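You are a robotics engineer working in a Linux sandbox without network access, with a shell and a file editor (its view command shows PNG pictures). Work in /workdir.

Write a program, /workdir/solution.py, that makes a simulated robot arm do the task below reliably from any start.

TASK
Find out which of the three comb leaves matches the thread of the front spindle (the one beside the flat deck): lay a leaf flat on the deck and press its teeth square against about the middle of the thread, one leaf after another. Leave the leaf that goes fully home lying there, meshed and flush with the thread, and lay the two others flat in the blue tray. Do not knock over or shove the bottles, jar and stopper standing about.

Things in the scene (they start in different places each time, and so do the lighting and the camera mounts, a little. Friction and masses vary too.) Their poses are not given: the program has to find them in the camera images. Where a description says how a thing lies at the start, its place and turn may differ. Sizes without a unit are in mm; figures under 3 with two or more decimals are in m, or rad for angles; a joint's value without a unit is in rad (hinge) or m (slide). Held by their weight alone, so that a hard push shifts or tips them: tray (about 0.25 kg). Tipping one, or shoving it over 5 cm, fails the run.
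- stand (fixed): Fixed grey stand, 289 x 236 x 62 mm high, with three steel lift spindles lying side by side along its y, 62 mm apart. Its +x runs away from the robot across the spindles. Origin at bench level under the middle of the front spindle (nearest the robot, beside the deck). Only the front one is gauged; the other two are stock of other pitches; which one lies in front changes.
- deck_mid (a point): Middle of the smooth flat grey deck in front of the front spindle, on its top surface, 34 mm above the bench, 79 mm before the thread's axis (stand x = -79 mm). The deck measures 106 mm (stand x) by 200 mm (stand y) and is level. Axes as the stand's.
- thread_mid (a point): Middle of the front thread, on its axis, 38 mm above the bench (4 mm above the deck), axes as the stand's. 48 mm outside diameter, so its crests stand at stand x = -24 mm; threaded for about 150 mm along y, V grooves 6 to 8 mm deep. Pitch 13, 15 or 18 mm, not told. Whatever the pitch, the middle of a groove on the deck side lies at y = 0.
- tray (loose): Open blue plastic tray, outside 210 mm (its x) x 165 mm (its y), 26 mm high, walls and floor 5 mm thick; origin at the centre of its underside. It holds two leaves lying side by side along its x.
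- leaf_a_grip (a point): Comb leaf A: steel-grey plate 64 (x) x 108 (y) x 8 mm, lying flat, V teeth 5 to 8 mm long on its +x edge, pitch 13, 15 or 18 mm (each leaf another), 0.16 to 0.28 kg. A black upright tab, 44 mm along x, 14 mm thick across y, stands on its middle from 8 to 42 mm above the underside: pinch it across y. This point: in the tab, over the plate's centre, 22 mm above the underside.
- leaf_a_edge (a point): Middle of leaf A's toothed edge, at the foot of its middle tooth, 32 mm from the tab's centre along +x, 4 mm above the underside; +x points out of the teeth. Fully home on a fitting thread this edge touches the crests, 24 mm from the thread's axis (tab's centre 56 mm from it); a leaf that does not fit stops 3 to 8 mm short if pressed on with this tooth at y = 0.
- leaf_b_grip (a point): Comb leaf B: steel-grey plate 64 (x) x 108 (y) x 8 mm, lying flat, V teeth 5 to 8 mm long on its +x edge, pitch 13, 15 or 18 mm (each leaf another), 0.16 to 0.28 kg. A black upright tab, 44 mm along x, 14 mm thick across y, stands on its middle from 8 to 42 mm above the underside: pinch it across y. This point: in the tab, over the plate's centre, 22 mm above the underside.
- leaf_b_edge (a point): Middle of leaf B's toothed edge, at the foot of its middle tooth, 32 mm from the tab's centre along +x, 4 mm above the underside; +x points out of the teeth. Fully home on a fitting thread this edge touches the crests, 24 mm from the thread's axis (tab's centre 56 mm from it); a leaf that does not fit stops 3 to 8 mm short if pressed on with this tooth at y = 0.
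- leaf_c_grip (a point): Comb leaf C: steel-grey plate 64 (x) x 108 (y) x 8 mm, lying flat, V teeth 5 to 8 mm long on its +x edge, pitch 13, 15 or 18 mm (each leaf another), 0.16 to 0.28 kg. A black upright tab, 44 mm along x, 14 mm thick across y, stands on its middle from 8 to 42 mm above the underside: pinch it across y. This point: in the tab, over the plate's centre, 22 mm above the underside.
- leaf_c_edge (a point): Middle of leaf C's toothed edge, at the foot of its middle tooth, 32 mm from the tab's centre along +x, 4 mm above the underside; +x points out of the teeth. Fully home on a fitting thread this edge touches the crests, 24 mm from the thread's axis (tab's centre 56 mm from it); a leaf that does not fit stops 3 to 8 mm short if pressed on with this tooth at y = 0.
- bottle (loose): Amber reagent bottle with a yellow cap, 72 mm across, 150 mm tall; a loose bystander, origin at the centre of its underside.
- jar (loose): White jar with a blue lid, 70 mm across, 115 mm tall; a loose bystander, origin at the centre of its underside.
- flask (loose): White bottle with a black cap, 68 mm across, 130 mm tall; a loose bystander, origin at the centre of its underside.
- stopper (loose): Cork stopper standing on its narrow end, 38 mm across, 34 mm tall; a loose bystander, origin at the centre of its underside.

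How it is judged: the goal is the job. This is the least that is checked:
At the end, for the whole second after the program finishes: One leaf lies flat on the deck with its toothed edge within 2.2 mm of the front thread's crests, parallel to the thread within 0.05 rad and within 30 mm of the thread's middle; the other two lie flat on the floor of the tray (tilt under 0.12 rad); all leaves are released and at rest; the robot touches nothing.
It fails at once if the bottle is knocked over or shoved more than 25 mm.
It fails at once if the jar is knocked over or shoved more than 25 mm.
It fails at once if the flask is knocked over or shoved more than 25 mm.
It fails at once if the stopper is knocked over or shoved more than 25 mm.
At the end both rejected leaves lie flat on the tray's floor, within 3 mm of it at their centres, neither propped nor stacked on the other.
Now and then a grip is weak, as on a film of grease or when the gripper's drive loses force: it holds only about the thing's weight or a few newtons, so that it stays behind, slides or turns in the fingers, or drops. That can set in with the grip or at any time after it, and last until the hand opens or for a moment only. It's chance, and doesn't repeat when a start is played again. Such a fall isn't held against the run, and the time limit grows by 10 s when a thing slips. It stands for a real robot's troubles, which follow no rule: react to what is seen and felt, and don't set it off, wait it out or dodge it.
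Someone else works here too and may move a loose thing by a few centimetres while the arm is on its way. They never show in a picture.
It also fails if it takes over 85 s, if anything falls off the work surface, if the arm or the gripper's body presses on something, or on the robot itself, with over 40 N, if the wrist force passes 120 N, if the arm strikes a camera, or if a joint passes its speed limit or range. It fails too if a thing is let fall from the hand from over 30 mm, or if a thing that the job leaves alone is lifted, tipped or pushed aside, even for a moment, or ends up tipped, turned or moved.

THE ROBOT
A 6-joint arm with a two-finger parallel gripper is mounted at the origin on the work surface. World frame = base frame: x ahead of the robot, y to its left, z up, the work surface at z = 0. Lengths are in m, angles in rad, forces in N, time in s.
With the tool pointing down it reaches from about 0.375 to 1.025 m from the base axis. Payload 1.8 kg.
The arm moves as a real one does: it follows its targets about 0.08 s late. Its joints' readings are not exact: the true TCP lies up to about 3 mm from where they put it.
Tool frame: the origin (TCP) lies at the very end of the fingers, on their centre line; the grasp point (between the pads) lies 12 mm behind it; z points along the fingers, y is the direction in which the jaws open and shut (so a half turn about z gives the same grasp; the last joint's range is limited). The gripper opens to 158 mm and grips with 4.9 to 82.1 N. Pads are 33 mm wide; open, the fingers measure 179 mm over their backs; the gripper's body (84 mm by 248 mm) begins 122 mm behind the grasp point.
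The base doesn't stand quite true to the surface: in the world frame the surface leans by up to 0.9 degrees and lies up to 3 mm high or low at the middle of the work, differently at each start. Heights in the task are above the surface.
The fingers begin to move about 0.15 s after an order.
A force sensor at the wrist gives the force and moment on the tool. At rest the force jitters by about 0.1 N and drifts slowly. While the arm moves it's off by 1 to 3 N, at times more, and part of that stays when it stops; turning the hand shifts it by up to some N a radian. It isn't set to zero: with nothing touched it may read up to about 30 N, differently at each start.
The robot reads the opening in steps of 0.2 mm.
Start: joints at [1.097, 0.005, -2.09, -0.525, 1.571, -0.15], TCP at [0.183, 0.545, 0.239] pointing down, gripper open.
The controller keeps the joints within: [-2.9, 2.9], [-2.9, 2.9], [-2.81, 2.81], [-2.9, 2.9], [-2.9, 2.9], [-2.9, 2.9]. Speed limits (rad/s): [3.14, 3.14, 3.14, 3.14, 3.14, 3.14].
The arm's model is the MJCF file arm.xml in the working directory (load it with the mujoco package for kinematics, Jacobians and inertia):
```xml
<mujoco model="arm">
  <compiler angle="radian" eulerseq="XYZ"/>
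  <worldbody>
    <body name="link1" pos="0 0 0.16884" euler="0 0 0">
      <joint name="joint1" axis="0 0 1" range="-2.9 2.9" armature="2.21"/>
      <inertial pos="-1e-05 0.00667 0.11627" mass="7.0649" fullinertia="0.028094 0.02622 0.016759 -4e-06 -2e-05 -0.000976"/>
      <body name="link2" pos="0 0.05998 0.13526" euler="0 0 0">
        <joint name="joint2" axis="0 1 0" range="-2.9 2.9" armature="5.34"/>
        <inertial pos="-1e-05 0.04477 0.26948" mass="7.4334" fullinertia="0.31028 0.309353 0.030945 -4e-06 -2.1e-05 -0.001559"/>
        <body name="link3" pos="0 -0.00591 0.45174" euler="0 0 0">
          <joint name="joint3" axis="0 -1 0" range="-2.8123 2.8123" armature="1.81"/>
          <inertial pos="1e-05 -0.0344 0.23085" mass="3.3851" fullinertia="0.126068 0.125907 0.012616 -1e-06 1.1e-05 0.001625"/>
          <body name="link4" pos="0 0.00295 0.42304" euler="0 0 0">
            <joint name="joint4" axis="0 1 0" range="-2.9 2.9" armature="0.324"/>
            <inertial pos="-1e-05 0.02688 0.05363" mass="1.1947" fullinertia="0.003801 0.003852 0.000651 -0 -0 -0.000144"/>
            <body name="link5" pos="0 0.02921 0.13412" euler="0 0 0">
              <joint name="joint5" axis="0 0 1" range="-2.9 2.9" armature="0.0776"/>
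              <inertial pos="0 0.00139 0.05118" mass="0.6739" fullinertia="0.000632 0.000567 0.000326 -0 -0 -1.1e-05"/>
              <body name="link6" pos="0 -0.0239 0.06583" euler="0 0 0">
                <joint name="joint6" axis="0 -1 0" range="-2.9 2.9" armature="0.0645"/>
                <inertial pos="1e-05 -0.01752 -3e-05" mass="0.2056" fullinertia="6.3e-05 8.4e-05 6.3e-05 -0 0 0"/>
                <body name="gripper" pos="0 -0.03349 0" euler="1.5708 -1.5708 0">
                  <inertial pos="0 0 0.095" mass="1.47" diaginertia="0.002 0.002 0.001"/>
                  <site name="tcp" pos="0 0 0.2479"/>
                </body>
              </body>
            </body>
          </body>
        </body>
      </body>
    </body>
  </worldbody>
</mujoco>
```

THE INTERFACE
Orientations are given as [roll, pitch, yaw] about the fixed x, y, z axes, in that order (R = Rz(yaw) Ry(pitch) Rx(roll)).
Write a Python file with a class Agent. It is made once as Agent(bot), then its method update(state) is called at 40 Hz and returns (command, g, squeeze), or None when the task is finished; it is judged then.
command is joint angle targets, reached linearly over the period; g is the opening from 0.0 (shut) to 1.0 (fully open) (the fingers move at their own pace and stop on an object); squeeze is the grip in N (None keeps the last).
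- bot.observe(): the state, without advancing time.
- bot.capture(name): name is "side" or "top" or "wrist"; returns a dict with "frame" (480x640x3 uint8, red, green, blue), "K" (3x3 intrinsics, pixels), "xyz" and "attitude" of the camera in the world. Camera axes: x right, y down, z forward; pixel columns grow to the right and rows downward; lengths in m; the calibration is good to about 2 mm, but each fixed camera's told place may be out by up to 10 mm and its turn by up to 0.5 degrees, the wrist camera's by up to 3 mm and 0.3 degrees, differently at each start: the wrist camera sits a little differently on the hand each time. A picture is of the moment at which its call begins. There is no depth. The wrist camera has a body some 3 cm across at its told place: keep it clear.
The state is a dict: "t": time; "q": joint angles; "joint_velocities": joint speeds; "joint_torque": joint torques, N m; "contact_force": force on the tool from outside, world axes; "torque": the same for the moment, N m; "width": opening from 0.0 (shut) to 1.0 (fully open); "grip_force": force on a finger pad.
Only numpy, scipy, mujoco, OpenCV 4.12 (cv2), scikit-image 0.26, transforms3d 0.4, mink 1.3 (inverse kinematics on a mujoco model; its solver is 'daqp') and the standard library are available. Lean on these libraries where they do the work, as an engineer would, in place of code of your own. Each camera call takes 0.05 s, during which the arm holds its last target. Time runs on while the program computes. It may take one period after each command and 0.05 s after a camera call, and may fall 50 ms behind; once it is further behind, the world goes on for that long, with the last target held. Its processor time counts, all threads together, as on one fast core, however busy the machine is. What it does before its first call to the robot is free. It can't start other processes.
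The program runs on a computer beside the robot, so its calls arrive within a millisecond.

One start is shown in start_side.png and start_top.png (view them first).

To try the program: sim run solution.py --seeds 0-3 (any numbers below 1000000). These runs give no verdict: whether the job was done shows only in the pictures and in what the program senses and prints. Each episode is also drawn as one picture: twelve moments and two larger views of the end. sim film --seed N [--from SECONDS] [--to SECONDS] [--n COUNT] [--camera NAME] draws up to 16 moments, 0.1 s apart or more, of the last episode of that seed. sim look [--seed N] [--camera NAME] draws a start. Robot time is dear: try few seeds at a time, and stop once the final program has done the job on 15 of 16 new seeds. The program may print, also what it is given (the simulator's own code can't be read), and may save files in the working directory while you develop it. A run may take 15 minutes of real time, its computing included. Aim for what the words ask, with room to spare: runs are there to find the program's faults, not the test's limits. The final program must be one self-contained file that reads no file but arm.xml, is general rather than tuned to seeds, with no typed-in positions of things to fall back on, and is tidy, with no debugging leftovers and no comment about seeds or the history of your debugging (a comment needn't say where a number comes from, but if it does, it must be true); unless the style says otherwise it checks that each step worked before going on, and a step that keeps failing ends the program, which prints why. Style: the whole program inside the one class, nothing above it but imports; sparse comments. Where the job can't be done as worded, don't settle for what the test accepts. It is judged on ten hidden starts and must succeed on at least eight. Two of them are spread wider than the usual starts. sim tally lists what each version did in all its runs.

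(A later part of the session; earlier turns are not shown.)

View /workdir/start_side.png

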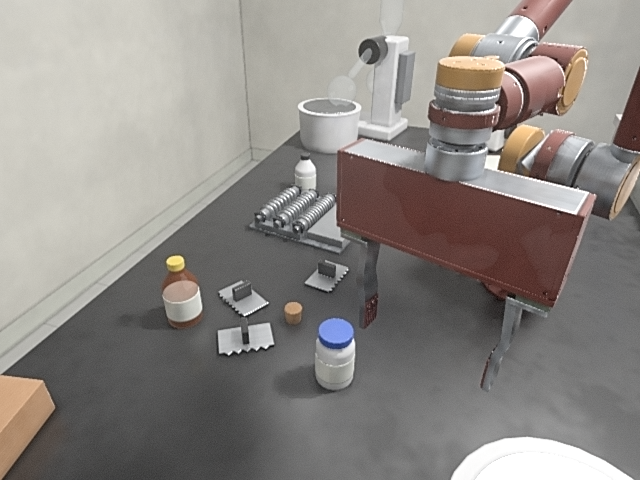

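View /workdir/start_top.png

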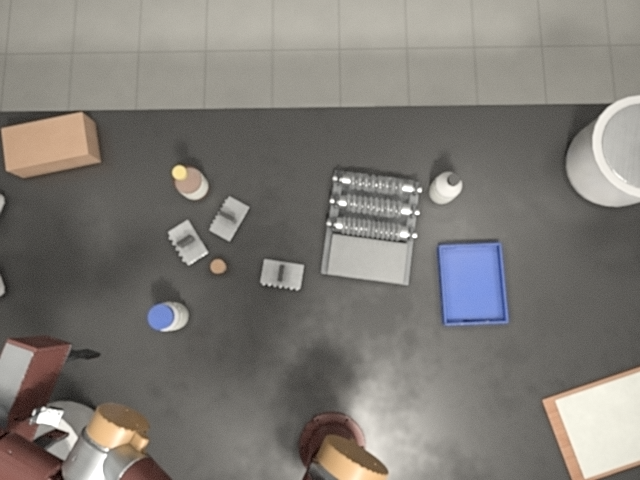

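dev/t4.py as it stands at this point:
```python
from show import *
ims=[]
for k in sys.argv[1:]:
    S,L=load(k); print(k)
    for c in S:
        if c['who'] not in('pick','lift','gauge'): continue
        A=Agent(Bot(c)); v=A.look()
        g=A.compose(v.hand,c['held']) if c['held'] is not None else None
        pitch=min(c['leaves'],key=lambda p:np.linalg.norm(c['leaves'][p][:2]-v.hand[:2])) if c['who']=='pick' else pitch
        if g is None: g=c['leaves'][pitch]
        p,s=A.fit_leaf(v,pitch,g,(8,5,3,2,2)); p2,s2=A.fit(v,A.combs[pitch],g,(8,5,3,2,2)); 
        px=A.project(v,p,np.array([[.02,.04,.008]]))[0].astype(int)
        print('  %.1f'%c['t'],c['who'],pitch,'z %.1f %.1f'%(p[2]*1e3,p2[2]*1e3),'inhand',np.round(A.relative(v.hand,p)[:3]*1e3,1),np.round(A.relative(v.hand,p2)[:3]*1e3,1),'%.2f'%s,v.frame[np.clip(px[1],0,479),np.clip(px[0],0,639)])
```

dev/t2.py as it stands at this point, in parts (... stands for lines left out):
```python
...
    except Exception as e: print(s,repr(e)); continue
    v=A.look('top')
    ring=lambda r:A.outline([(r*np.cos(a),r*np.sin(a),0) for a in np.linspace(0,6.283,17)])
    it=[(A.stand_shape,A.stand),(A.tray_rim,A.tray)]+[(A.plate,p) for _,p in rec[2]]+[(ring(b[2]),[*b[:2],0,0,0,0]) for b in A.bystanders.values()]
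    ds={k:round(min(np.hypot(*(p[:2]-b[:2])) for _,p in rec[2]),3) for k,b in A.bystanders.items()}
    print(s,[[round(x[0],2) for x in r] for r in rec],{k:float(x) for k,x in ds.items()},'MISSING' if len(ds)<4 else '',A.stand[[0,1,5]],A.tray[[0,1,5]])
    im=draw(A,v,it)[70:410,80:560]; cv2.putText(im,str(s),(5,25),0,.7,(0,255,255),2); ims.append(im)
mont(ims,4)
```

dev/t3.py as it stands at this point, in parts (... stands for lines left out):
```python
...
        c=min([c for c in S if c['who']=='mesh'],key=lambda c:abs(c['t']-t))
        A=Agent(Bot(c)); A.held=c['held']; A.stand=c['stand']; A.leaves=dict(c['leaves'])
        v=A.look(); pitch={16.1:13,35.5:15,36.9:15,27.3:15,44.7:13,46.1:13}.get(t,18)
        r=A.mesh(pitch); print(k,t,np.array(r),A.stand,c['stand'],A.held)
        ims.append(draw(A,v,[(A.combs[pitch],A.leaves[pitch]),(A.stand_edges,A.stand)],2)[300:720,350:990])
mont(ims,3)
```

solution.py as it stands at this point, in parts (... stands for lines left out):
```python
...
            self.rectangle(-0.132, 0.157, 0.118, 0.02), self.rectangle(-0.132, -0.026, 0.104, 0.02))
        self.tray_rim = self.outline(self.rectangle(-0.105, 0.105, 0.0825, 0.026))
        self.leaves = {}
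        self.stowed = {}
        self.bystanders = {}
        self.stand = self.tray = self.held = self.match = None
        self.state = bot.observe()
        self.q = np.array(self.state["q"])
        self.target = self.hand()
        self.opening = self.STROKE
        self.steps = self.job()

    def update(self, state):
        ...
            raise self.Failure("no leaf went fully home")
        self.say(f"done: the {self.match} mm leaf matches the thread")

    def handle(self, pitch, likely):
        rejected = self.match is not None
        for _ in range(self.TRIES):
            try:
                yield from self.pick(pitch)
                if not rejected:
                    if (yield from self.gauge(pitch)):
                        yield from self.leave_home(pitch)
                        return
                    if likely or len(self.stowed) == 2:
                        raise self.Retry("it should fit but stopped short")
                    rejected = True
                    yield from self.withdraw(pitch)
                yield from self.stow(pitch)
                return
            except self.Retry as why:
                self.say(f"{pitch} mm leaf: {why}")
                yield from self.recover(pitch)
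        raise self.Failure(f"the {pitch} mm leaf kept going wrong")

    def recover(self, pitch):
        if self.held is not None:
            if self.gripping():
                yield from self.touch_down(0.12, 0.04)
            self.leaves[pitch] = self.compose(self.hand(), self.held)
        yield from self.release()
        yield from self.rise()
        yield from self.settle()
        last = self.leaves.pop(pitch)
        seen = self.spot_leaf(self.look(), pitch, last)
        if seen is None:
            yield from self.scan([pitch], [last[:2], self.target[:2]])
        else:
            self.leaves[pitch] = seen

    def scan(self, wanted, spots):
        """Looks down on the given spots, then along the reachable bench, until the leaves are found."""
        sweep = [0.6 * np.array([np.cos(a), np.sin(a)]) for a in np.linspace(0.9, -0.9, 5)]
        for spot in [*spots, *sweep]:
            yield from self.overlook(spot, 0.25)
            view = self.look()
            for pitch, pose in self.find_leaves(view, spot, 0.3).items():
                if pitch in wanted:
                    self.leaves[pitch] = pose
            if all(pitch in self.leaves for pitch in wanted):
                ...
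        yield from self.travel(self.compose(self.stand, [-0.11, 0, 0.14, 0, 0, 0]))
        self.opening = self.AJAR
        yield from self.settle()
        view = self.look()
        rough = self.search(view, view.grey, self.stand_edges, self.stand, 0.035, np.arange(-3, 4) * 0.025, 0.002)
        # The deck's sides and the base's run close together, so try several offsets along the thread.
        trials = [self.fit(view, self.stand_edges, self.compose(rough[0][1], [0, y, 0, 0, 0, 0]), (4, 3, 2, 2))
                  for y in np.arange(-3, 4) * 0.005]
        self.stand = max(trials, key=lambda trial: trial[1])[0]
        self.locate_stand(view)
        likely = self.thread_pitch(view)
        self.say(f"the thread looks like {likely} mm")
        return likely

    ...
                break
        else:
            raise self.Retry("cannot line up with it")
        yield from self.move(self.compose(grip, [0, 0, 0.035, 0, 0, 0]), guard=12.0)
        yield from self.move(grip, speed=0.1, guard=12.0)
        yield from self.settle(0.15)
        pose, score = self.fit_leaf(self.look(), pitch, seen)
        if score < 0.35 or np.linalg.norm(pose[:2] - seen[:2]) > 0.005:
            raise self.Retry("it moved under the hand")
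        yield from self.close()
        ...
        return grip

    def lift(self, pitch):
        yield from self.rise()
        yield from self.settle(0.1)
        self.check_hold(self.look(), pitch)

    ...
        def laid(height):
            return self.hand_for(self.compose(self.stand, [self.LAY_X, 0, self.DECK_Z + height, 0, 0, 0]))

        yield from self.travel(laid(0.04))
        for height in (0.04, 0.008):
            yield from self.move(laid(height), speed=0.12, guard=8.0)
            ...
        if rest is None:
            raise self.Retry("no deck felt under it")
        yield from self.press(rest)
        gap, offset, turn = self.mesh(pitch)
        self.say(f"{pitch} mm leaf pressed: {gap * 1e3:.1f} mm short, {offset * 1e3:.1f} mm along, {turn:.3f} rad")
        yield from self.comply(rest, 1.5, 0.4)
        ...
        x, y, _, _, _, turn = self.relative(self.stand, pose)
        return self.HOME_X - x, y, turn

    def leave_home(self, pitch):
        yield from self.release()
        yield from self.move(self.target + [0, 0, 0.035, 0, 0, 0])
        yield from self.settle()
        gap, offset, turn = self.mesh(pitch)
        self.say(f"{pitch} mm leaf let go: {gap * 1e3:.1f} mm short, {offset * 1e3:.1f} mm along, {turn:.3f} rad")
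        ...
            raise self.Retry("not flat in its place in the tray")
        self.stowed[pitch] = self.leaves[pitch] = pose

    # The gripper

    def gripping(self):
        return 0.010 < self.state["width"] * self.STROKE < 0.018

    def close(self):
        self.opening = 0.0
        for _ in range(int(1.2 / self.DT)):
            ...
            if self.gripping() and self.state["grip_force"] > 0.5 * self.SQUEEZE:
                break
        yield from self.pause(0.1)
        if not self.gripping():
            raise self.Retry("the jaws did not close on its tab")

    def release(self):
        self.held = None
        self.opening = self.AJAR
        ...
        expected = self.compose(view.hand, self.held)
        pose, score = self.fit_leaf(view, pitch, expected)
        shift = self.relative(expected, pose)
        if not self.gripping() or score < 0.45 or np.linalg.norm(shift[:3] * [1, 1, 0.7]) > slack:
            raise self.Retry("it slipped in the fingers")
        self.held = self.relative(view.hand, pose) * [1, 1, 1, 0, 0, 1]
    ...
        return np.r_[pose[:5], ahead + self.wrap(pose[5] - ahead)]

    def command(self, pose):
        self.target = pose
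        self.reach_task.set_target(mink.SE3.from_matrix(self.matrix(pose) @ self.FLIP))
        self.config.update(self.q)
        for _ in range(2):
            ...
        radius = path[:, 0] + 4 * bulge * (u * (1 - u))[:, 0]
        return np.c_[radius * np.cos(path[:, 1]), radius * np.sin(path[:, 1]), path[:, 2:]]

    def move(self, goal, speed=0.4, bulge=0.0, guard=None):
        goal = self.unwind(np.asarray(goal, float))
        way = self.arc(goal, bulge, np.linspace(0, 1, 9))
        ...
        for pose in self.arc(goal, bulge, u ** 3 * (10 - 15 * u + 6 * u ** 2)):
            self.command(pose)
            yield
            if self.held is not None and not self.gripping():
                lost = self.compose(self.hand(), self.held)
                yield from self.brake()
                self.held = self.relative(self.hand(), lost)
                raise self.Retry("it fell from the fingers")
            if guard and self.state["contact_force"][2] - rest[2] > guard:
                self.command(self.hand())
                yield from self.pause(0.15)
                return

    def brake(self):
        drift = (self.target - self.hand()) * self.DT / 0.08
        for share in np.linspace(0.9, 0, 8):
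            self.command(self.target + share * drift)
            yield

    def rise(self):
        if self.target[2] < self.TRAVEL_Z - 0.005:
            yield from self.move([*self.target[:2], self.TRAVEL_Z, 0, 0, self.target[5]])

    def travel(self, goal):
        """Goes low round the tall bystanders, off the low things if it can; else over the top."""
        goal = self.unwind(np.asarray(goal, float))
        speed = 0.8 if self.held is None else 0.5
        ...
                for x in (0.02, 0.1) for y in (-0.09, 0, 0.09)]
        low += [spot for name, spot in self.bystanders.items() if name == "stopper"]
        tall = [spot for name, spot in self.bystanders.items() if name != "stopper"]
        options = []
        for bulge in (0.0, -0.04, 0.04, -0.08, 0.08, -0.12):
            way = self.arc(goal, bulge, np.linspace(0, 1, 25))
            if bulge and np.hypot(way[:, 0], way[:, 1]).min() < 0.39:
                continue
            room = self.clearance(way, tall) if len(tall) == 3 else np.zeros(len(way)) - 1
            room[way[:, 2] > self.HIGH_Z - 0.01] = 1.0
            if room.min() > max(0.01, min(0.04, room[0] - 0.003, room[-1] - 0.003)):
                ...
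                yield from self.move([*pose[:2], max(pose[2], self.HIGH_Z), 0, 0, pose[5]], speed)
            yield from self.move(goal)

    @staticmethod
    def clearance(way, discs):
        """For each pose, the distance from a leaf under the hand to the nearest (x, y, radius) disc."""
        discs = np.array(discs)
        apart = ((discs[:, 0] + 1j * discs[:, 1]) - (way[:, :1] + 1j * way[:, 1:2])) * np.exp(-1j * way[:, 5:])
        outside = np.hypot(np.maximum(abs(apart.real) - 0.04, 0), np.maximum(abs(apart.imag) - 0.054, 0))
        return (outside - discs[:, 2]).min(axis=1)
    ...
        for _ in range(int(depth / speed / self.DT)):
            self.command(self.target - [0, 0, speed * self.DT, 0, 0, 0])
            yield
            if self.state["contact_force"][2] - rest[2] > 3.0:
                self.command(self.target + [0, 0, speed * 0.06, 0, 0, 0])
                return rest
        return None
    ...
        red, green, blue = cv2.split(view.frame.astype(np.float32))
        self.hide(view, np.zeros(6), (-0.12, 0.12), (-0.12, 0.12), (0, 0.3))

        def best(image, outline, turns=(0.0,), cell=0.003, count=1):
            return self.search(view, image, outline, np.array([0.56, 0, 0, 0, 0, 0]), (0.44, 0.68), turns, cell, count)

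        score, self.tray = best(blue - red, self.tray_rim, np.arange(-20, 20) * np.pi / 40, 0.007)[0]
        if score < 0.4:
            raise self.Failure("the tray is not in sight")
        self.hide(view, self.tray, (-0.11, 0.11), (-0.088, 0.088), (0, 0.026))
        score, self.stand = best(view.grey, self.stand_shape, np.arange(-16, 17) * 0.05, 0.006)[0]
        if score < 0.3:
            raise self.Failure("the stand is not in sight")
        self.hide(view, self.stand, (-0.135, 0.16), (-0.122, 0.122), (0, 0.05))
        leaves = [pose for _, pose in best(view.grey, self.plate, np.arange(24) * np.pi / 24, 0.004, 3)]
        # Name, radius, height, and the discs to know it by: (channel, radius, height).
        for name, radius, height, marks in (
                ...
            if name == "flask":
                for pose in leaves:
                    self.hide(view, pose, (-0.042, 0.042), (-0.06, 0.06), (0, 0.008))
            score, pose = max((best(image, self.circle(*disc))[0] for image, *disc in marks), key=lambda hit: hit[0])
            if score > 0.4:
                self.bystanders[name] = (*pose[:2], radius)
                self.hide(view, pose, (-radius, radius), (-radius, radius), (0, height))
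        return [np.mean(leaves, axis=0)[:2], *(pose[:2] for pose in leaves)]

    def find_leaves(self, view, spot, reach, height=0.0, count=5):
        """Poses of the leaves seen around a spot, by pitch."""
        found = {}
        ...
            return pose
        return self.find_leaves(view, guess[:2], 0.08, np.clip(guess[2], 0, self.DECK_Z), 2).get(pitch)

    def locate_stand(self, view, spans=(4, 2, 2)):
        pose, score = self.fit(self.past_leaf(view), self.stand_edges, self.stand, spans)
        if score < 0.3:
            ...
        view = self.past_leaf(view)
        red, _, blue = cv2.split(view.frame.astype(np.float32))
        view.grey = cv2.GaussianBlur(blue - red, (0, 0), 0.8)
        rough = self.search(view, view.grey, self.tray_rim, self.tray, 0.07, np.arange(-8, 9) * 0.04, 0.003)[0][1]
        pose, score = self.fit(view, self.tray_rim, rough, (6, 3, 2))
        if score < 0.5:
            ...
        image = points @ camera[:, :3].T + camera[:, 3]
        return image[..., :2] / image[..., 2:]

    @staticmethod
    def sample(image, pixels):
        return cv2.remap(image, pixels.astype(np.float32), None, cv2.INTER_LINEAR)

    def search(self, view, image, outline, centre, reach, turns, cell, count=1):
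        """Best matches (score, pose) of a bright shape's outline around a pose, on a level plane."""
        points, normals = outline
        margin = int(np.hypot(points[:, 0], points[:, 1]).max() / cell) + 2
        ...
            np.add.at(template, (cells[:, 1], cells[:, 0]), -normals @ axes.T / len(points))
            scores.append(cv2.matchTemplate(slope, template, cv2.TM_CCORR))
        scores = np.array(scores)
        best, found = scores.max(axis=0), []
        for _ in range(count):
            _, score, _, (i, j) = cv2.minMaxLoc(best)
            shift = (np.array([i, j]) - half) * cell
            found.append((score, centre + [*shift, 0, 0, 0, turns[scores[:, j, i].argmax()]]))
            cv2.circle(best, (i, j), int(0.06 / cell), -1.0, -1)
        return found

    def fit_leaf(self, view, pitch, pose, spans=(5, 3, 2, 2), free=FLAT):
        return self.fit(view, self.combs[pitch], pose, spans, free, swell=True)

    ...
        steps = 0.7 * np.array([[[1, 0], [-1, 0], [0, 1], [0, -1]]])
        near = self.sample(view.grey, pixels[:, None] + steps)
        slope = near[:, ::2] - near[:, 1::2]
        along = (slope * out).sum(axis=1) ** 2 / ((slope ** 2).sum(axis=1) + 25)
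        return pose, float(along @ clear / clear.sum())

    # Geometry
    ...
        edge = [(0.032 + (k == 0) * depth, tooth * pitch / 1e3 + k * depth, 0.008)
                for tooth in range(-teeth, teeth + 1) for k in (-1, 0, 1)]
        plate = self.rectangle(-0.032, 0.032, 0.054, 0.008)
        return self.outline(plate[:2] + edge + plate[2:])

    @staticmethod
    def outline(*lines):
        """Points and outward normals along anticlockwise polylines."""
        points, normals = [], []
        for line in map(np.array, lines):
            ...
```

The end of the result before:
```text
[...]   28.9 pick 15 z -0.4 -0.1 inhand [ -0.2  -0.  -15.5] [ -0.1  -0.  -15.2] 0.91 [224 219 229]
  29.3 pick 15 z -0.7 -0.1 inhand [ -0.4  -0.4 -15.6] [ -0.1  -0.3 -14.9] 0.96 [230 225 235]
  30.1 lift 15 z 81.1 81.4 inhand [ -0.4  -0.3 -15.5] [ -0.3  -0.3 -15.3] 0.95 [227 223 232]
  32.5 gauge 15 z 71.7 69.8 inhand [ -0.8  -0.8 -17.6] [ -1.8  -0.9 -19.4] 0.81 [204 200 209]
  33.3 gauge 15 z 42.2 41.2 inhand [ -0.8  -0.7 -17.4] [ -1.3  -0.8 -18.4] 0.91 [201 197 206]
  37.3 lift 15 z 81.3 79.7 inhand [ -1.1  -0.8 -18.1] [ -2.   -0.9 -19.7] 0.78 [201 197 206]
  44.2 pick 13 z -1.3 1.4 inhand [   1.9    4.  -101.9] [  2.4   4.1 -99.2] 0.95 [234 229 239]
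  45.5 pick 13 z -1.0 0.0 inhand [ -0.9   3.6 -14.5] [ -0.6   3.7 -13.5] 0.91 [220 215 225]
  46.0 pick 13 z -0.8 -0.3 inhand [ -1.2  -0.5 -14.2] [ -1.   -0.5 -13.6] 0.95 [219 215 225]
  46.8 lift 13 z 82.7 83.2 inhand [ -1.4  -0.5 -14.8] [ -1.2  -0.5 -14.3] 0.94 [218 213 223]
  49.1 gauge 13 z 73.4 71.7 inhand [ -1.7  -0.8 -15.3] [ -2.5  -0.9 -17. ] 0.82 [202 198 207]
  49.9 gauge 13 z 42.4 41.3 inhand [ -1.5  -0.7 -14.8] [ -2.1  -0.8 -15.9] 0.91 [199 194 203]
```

```bash
cd /workdir; python - <<'E'
s=open('solution.py').read()
def rep(a,b):
    global s
    assert s.count(a)==1,(s.count(a),a)
    s=s.replace(a,b)
def between(a,b,new):
    global s
    i=s.index(a); j=s.index(b,i); s=s[:i]+new+s[j:]
between('    def handle(','    def scan(','''    def handle(self, pitch, likely):
        rejected = self.match is not None
        surprises = 0
        for _ in range(self.TRIES):
            try:
                yield from self.pick(pitch)
                if not rejected:
                    home = yield from self.gauge(pitch)
                    surprises += home != likely
                    if home != likely and (likely or surprises < 2):
                        raise self.Retry("the press disagrees with the look of the thread")
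                    if home:
                        yield from self.leave_home(pitch)
                        return
                    rejected = True
                    yield from self.move(self.compose(self.target, [-0.012, 0, 0.003, 0, 0, 0]))
                    yield from self.lift(pitch)
                yield from self.stow(pitch)
                return
            except self.Retry as why:
                self.say(f"{pitch} mm leaf: {why}")
                yield from self.recover(pitch)
        raise self.Failure(f"the {pitch} mm leaf kept going wrong")

    def recover(self, pitch):
        """Sets down whatever is still held and finds the leaf again."""
        if self.held is not None:
            yield from self.touch_down(0.22, 0.04)
            self.leaves[pitch] = self.compose(self.hand(), self.held)
        yield from self.release()
        yield from self.rise()
        yield from self.settle()
        last = self.leaves.pop(pitch)
        seen = self.spot_leaf(self.look(), pitch, last)
        if seen is None:
            yield from self.scan([pitch], [last[:2], self.target[:2]])
        else:
            self.leaves[pitch] = seen

''')
rep('''        view = self.look()
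        rough = self.search(view, view.grey, self.stand_edges, self.stand, 0.035, np.arange(-3, 4) * 0.025, 0.002)
''','''        view, from_above = self.look(), self.stand
        rough = self.search(view, view.grey, self.stand_edges, self.stand, 0.04, np.arange(-4, 5) * 0.025, 0.002)
''')
rep('''        likely = self.thread_pitch(view)
''','''        # The top camera is out by about as much for everything else.
        error = self.stand[:2] - from_above[:2]
        self.tray[:3] += [*error, self.stand[2]]
        for disc in self.bystanders.values():
            disc[:2] += error
        likely = self.thread_pitch(view)
''')
rep("self.bystanders[name] = (*pose[:2], radius)","self.bystanders[name] = np.array([*pose[:2], radius])")
rep('''        yield from self.move(self.compose(grip, [0, 0, 0.035, 0, 0, 0]), guard=12.0)
        yield from self.move(grip, speed=0.1, guard=12.0)
''','''        yield from self.move(self.compose(grip, [0, 0, 0.035, 0, 0, 0]), guard=10.0)
        yield from self.move(grip, speed=0.12, guard=10.0)
''')
rep("if score < 0.35 or np.linalg.norm(pose[:2] - seen[:2]) > 0.005:","if score < self.FAINT or np.linalg.norm(pose[:2] - seen[:2]) > 0.005:")
rep('''        yield from self.rise()
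        yield from self.settle(0.1)
''','''        yield from self.rise(wary=True)
        yield from self.settle(0.1)
''')
between('        yield from self.travel(laid(0.04))','    def leave_home(','''        yield from self.travel(laid(0.05))
        for height in (0.008, 0.006):
            yield from self.settle()
            view = self.look()
            self.check_hold(view, pitch)
            self.locate_stand(view)
            yield from self.move(laid(height), speed=0.14, guard=8.0)
        rest = yield from self.touch_down(0.02)
        if rest is None:
            raise self.Retry("no deck felt under it")
        yield from self.press(rest)
        felt = self.HOME_X - self.relative(self.stand, self.compose(self.hand(), self.held))[0]
        gap, turn = self.mesh(pitch, "pressed")
        if abs(gap - felt) > 0.003 or abs(turn) > 0.04:
            raise self.Retry("it shifted in the fingers")
        return gap < self.HOME_GAP

    def press(self, rest):
        """Admittance: pushes at the thread, yields sideways, and bears down so that the leaf stays flat."""
        axes = self.matrix(self.stand)[:3, :3]
        borne = 0.0
        for _ in range(int(4.5 / self.DT)):
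            force = axes.T @ (self.state["contact_force"] - rest)
            down = 2.5 + np.clip(-force[0], 0, self.PRESS)
            speed = np.clip((force + [self.PRESS, 0, -down]) * [0.0018, 0.003, 0.0012], -0.014, 0.014)
            self.command(self.target + np.r_[axes @ speed * self.DT, 0, 0, 0])
            yield
            ahead = self.relative(self.stand, self.compose(self.hand(), self.held))[0] - self.HOME_X
            if not self.firm() or ahead > 0.004:
                break
            borne += self.DT if -force[0] > 0.7 * self.PRESS else 0.0
            if borne > 1.5 or (borne > 0.7 and abs(force[1]) < 0.5):
                return
        raise self.Retry("the grip gave way in the press")

    def mesh(self, pitch, when):
        """Gap to the crests and turn of the leaf on the deck, both from one picture."""
        view = self.look()
        self.locate_stand(view)
        guess = self.leaves[pitch] if self.held is None else self.compose(self.hand(), self.held)
        _, y, _, _, _, turn = self.relative(self.stand, guess)
        # The thread's own zigzag can pass for teeth, so start from several distances.
        starts = [self.compose(self.stand, [self.HOME_X - gap, y, self.DECK_Z, 0, 0, turn])
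                  for gap in np.arange(5) * 0.0025]
        pose, score = self.best(self.fit_leaf(view, pitch, start, (3, 2, 2), (0, 1, 5)) for start in starts)
        x, y, _, _, _, turn = self.relative(self.stand, pose)
        gap = self.HOME_X - x
        if score < self.FAINT or gap < -0.0012:
            raise self.Retry("cannot make it out on the deck")
        self.leaves[pitch] = pose
        self.say(f"{pitch} mm leaf {when}: {gap * 1e3:.1f} mm short, {y * 1e3:.1f} mm along, {turn:.3f} rad")
        return gap, turn

''')
between('        gap, offset, turn = self.mesh(pitch)','    # The gripper','''        gap, turn = self.mesh(pitch, "let go")
        if gap > self.HOME_GAP or abs(turn) > 0.025:
            raise self.Retry("it did not stay home")
        self.match = pitch
        yield from self.rise()

    def stow(self, pitch):
        slot = self.SLOTS_X[self.stowed]

        def over(height):
            return self.hand_for(self.compose(self.tray, [slot, 0, self.FLOOR_Z + height, 0, 0, 0]))

        for height in (0.075, 0.035):
            for _ in range(3):
                yield from self.travel(over(height))
                yield from self.settle()
                view = self.look()
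                self.check_hold(view, pitch)
                self.locate_tray(view)
                if np.linalg.norm(over(height)[:2] - self.target[:2]) < 0.008:
                    break
            else:
                raise self.Failure("cannot line up with the tray")
        yield from self.move(over(0.008), speed=0.1, guard=6.0)
        yield from self.touch_down(0.022)
        self.leaves[pitch] = self.compose(self.hand(), self.held)
        yield from self.release()
        yield from self.rise()
        yield from self.settle(0.15)
        view = self.look()
        self.locate_tray(view)
        pose = self.spot_leaf(view, pitch, self.leaves[pitch])
        if pose is None:
            raise self.Retry("not seen in the tray")
        self.leaves[pitch] = pose
        x, y, z, roll, tilt, turn = self.relative(self.tray, pose)
        self.say(f"{pitch} mm leaf in the tray at {x * 1e3:.0f}, {y * 1e3:.0f}, {z * 1e3:.0f} mm, {turn:.2f} rad")
        if abs(x - slot) > 0.008 or abs(y) > 0.015 or z > 0.014 or max(abs(roll), abs(tilt), abs(turn)) > 0.08:
            raise self.Retry("not flat in its place in the tray")
        self.stowed += 1

''')
rep("self.stowed = {}","self.stowed = 0")
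between('    def close(self):','    def release(','''    def firm(self):
        return self.gripping() and self.state["grip_force"] > 0.85 * self.SQUEEZE

    def close(self):
        self.opening = 0.0
        for _ in range(int(1.0 / self.DT)):
            yield
            if self.firm():
                yield from self.pause(0.1)
                return
        raise self.Retry("no firm grip on its tab")

''')
rep("if not self.gripping() or score < 0.45 or","if not self.gripping() or score < self.FAINT or")
rep("    TRIES = 5\n","    FAINT = 0.3\n    TRIES = 6\n")
rep("bulge=0.0, guard=None):","bulge=0.0, guard=None, wary=False):")
between('            if self.held is not None and not self.gripping():','            if guard and','''            if self.held is not None and not (self.firm() if wary else self.gripping()):
                yield from self.brake()
                raise self.Retry("the grip went weak" if self.gripping() else "it fell from the fingers")
''')
between('    def brake(','    def travel(','''    def brake(self):
        step = self.step
        for share in np.linspace(0.85, 0, 7):
            self.command(self.target + share * step)
            yield

    def rise(self, wary=False):
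        height = self.TRAVEL_Z if self.held is None else self.TRAVEL_Z - self.GRIP_Z - self.held[2]
        if self.target[2] < height - 0.005:
            yield from self.move([*self.target[:2], height, 0, 0, self.target[5]], wary=wary)

''')
rep('''        self.target = pose
        self.reach''','''        self.step, self.target = pose - self.target, pose
        self.reach''')
rep('''        self.target = self.hand()
''','''        self.target = self.hand()
        self.step = np.zeros(6)
''')
rep('''        options = []
''','''        known = len(tall) == 3
        if self.match is not None:
            tall.append((*self.leaves[self.match][:2], 0.025))
        options = []
''')
rep("if len(tall) == 3 else np.zeros(len(way)) - 1","if known else np.zeros(len(way))")
rep('''            yield
            if self.state["contact_force"][2] - rest[2] > 3.0:''','''            yield
            if not self.gripping():
                break
            if self.state["contact_force"][2] - rest[2] > 3.0:''')
between('    def find_leaves(','    def locate_stand(','''    def find_leaves(self, view, spot, reach, count):
        """Poses of the leaves seen around a spot, at bench or deck height, by pitch."""
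        found = {}
        for height in (0.0, self.DECK_Z - 0.006):
            centre = np.array([*spot, height, 0, 0, 0])
            for rough, likeness in self.search(view, view.grey, self.plate, centre, reach,
                                               np.arange(30) * np.pi / 30, 0.003, count):
                if likeness > 0.3 and all(np.linalg.norm(rough[:2] - pose[:2]) > 0.04 or score < self.PLAIN
                                          for pose, score in found.values()):
                    pose, score, pitch = self.identify(view, self.fit(view, self.plate, rough, (5, 3))[0])
                    if score > 0.5 and score > found.get(pitch, (None, 0))[1]:
                        found[pitch] = (pose, score)
        return {pitch: pose for pitch, (pose, _) in found.items()}

    def identify(self, view, plate):
        """Pose, score and pitch of the leaf that best explains a plate; it may be leaning on something."""
        ends = [self.compose(plate, [shift, 0, 0, 0, 0, turn]) for shift, turn in ((-0.0015, 0), (0.0015, np.pi))]
        flat = self.best((*self.fit_leaf(view, pitch, end, (3, 2, 2)), pitch) for pitch in self.PITCHES for end in ends)
        if flat[1] > self.PLAIN:
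            return flat
        leaning = self.best(
            (*self.fit_leaf(view, pitch, self.compose(end, [0, 0, 0, *lean, 0]), (7, 5, 3, 2, 2), range(6)), pitch)
            for pitch in self.PITCHES for end in ends for lean in ((0.25, 0), (-0.25, 0), (0, 0.25), (0, -0.25)))
        return leaning if leaning[1] > flat[1] + 0.05 and 0.07 < np.hypot(*leaning[0][3:5]) < 0.8 else flat

    def spot_leaf(self, view, pitch, guess):
        pose, score = self.fit_leaf(view, pitch, guess, (8, 5, 3, 2, 2))
        if score > self.PLAIN:
            return pose
        return self.find_leaves(view, guess[:2], 0.08, 2).get(pitch, pose if score > 0.55 else None)

''')
rep("    FAINT = 0.3\n","    FAINT = 0.3\n    PLAIN = 0.75\n")
rep("self.find_leaves(view, spot, 0.3)","self.find_leaves(view, spot, 0.3, 5)")
# search now returns (pose, score), like fit
rep("found.append((score, centre + [*shift, 0, 0, 0, turns[scores[:, j, i].argmax()]]))","found.append((centre + [*shift, 0, 0, 0, turns[scores[:, j, i].argmax()]], score))")
rep("Best matches (score, pose)","Best matches (pose, score)")
rep("rough[0][1], [0, y","rough[0][0], [0, y")
rep("self.stand = max(trials, key=lambda trial: trial[1])[0]","self.stand = self.best(trials)[0]")
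rep("def best(image, outline","def seek(image, outline")
rep("score, self.tray = best(","self.tray, score = seek(")
rep("score, self.stand = best(","self.stand, score = seek(")
rep("[pose for _, pose in best(","[pose for pose, _ in seek(")
rep("score, pose = max((best(image, self.circle(*disc))[0] for image, *disc in marks), key=lambda hit: hit[0])","pose, score = self.best(seek(image, self.circle(*disc))[0] for image, *disc in marks)")
rep("0.04, 0.003)[0][1]","0.04, 0.003)[0][0]")
rep("best, found = scores.max(axis=0), []","peaks, found = scores.max(axis=0), []")
rep("cv2.minMaxLoc(best)","cv2.minMaxLoc(peaks)"); rep("cv2.circle(best,","cv2.circle(peaks,")
rep('''    def fit_leaf(''','''    @staticmethod
    def best(trials):
        return max(trials, key=lambda trial: trial[1])

    def fit_leaf(''')
rep('''        along = (slope * out).sum(axis=1) ** 2 / ((slope ** 2).sum(axis=1) + 25)
        return pose, float(along @ clear / clear.sum())''','''        across = (slope * out).sum(axis=1)
        merit = np.where(across < 0, 1.0, 0.5) * across ** 2 / ((slope ** 2).sum(axis=1) + 25)
        return pose, float(merit @ clear / clear.sum())''')
rep('''        return self.outline(plate[:2] + edge + plate[2:])''','''        dark_tab = self.rectangle(-0.022, 0.022, 0.007, 0.042)[::-1]
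        return self.outline(plate[:2] + edge + plate[2:], dark_tab)''')
rep('"""Points and outward normals along anticlockwise polylines."""','"""Points along polylines that have the bright side on their left, and normals to the dark side."""')
open('solution.py','w').write(s)
E
sed -i 's/for _,p in rec/for p,_ in rec/g; s/round(x\[0\],2)/round(x[1],2)/' dev/t2.py
sed -i "s/r=A.mesh(pitch)/r=A.mesh(pitch,'')/" dev/t3.py; python dev/t3.py | grep -v '\['; python dev/t4.py 381183 212652 | cut -c1-100
```

View /workdir/m.png

```text
  0.0 s  13 mm leaf : 3.9 mm short, -0.3 mm along, -0.001 rad
  0.0 s  15 mm leaf : 4.4 mm short, 1.4 mm along, 0.006 rad
  0.0 s  15 mm leaf : 6.4 mm short, 3.0 mm along, 0.003 rad
  0.0 s  18 mm leaf : 0.4 mm short, 0.4 mm along, 0.001 rad
  0.0 s  18 mm leaf : 1.8 mm short, 0.1 mm along, 0.001 rad
  0.0 s  18 mm leaf : 1.2 mm short, 0.4 mm along, 0.003 rad
  0.0 s  15 mm leaf : 4.5 mm short, -0.9 mm along, -0.007 rad
  0.0 s  13 mm leaf : -0.2 mm short, 0.4 mm along, -0.004 rad
  0.0 s  13 mm leaf : 0.8 mm short, 2.2 mm along, -0.007 rad
381183
  3.9 pick 18 z -0.8 -0.3 inhand [  1.9  -0.6 -98.6] [  2.1  -0.6 -98.1] 0.92 [206 202 208]
  5.3 pick 18 z -1.9 -1.7 inhand [ -0.2   0.6 -15.4] [ -0.1   0.6 -15.1] 0.87 [214 209 216]
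  5.7 pick 18 z -1.2 -1.0 inhand [ -0.3  -0.3 -14.8] [ -0.2  -0.3 -14.6] 0.91 [209 204 210]
  6.5 lift 18 z 82.4 81.9 inhand [ -0.5  -0.3 -14.7] [ -0.7  -0.4 -15.2] 0.89 [202 197 203]
  8.0 gauge 18 z 71.1 71.0 inhand [ -1.   -0.5 -18.8] [ -1.1  -0.5 -18.9] 0.68 [200 195 200]
  8.8 gauge 18 z 40.1 40.1 inhand [ -0.7  -0.5 -17.4] [ -0.8  -0.5 -17.5] 0.87 [187 182 188]
  12.8 lift 18 z 81.8 79.7 inhand [ -0.9  -0.6 -17.4] [ -1.2  -0.5 -19.5] 0.58 [187 182 188]
  19.4 pick 15 z -4.3 -2.2 inhand [   1.3   -3.7 -105.4] [   1.7   -3.6 -103.4] 0.88 [212 207 214]
  20.7 pick 15 z -4.1 -3.5 inhand [ -0.7  -0.5 -15.6] [ -0.5  -0.5 -15. ] 0.86 [157 153 158]
  21.2 pick 15 z -3.6 -2.8 inhand [ -0.7  -0.5 -15. ] [ -0.4  -0.4 -14.1] 0.90 [207 202 208]
  22.0 lift 15 z 82.1 82.1 inhand [ -0.9  -0.4 -14.9] [ -0.8  -0.4 -14.9] 0.84 [203 198 204]
  23.9 gauge 15 z 71.3 71.7 inhand [ -1.2  -0.6 -17.2] [ -1.1  -0.6 -16.9] 0.67 [214 209 215]
  24.7 gauge 15 z 39.1 40.1 inhand [ -1.2  -0.6 -17.4] [ -0.8  -0.5 -16.5] 0.88 [213 208 214]
  28.6 lift 15 z 81.3 82.1 inhand [ -1.4  -0.5 -17.7] [ -1.2  -0.6 -16.9] 0.58 [215 209 216]
  36.1 pick 13 z -3.2 -0.7 inhand [   1.6   -1.3 -103.4] [   2.1   -1.4 -100.9] 0.87 [169 165 170]
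  37.4 pick 13 z -3.5 -2.2 inhand [ -1.7  -0.3 -30.2] [ -1.2  -0.3 -28.9] 0.87 [147 144 149]
  37.8 pick 13 z -3.0 -1.2 inhand [ -1.9  -0.4 -29.4] [ -1.2  -0.4 -27.6] 0.92 [154 150 155]
  38.6 lift 13 z 67.0 68.5 inhand [ -2.   -0.5 -29.6] [ -1.4  -0.4 -28. ] 0.90 [149 145 149]
  41.0 gauge 13 z 69.4 71.0 inhand [ -3.   -0.5 -33.7] [ -2.4  -0.5 -32. ] 0.67 [188 183 190]
  41.8 gauge 13 z 39.5 40.9 inhand [ -2.7  -0.4 -33.1] [ -2.2  -0.4 -31.7] 0.88 [190 185 191]
212652
  4.5 pick 13 z -0.7 1.8 inhand [  0.4   0.9 -99.1] [  1.1   1.1 -96.5] 0.87 [205 200 203]
  5.9 pick 13 z -1.7 0.2 inhand [ -0.9  -0.5 -17.4] [ -0.4  -0.3 -15.5] 0.83 [201 196 199]
  6.3 pick 13 z -1.2 0.4 inhand [ -0.9  -0.3 -17. ] [ -0.3  -0.3 -15.4] 0.93 [202 197 201]
  8.1 pick 13 z -1.6 1.5 inhand [   0.8   -2.1 -101.4] [  1.6  -1.9 -98.3] 0.83 [202 197 201]
  9.4 pick 13 z -1.8 -0.1 inhand [ -0.8  -0.5 -17.7] [ -0.3  -0.3 -15.9] 0.82 [200 194 198]
  9.9 pick 13 z -1.3 0.5 inhand [ -0.9  -0.2 -17.4] [ -0.2  -0.2 -15.7] 0.93 [204 199 202]
  10.7 lift 13 z 80.0 81.4 inhand [ -1.   -0.2 -17.4] [ -0.4  -0.1 -16.1] 0.93 [198 193 196]
  12.7 gauge 13 z 68.7 69.3 inhand [ -1.9  -0.4 -20.5] [ -1.6  -0.4 -19.9] 0.78 [197 191 195]
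  13.5 gauge 13 z 36.0 36.9 inhand [ -1.5  -0.5 -19.4] [ -0.9  -0.4 -18.5] 0.89 [206 201 205]
  17.4 lift 13 z 78.8 79.2 inhand [ -1.9  -0.4 -20.5] [ -1.7  -0.4 -20.1] 0.77 [194 189 193]
  26.0 pick 15 z -2.1 1.9 inhand [   1.5    2.9 -103. ] [  2.5   3.3 -99. ] 0.93 [243 237 241]
  27.3 pick 15 z -2.3 -0.1 inhand [ -0.5   1.4 -14.6] [  0.6   1.9 -12.4] 0.88 [255 251 255]
  27.8 pick 15 z -0.8 0.1 inhand [ -0.2  -0.5 -12.7] [  0.2  -0.5 -11.9] 0.92 [255 254 255]
  28.6 lift 15 z 83.1 84.3 inhand [ -1.1  -0.6 -13.5] [ -0.6  -0.5 -12.3] 0.89 [255 255 255]
  31.3 gauge 15 z 72.0 70.2 inhand [  0.1  -0.6 -12.9] [ -0.7  -0.6 -14.7] 0.73 [192 187 190]
  32.1 gauge 15 z 37.5 36.5 inhand [  0.1  -0.6 -12.6] [ -0.2  -0.6 -13.5] 0.86 [199 193 197]
  38.3 pick 18 z 1.4 3.6 inhand [  1.6  -2.2 -99.5] [  2.1  -2.2 -97.3] 0.84 [210 204 208]
  39.7 pick 18 z 0.6 2.1 inhand [ -0.3  -0.1 -16.2] [  0.1  -0.  -14.7] 0.78 [206 200 204]
  40.1 pick 18 z 0.7 1.9 inhand [ -0.1  -0.5 -15.9] [  0.3  -0.4 -14.7] 0.95 [207 201 205]
  40.9 lift 18 z 80.6 81.8 inhand [ -0.2  -0.5 -16.2] [  0.2  -0.5 -15. ] 0.94 [207 202 205]
```

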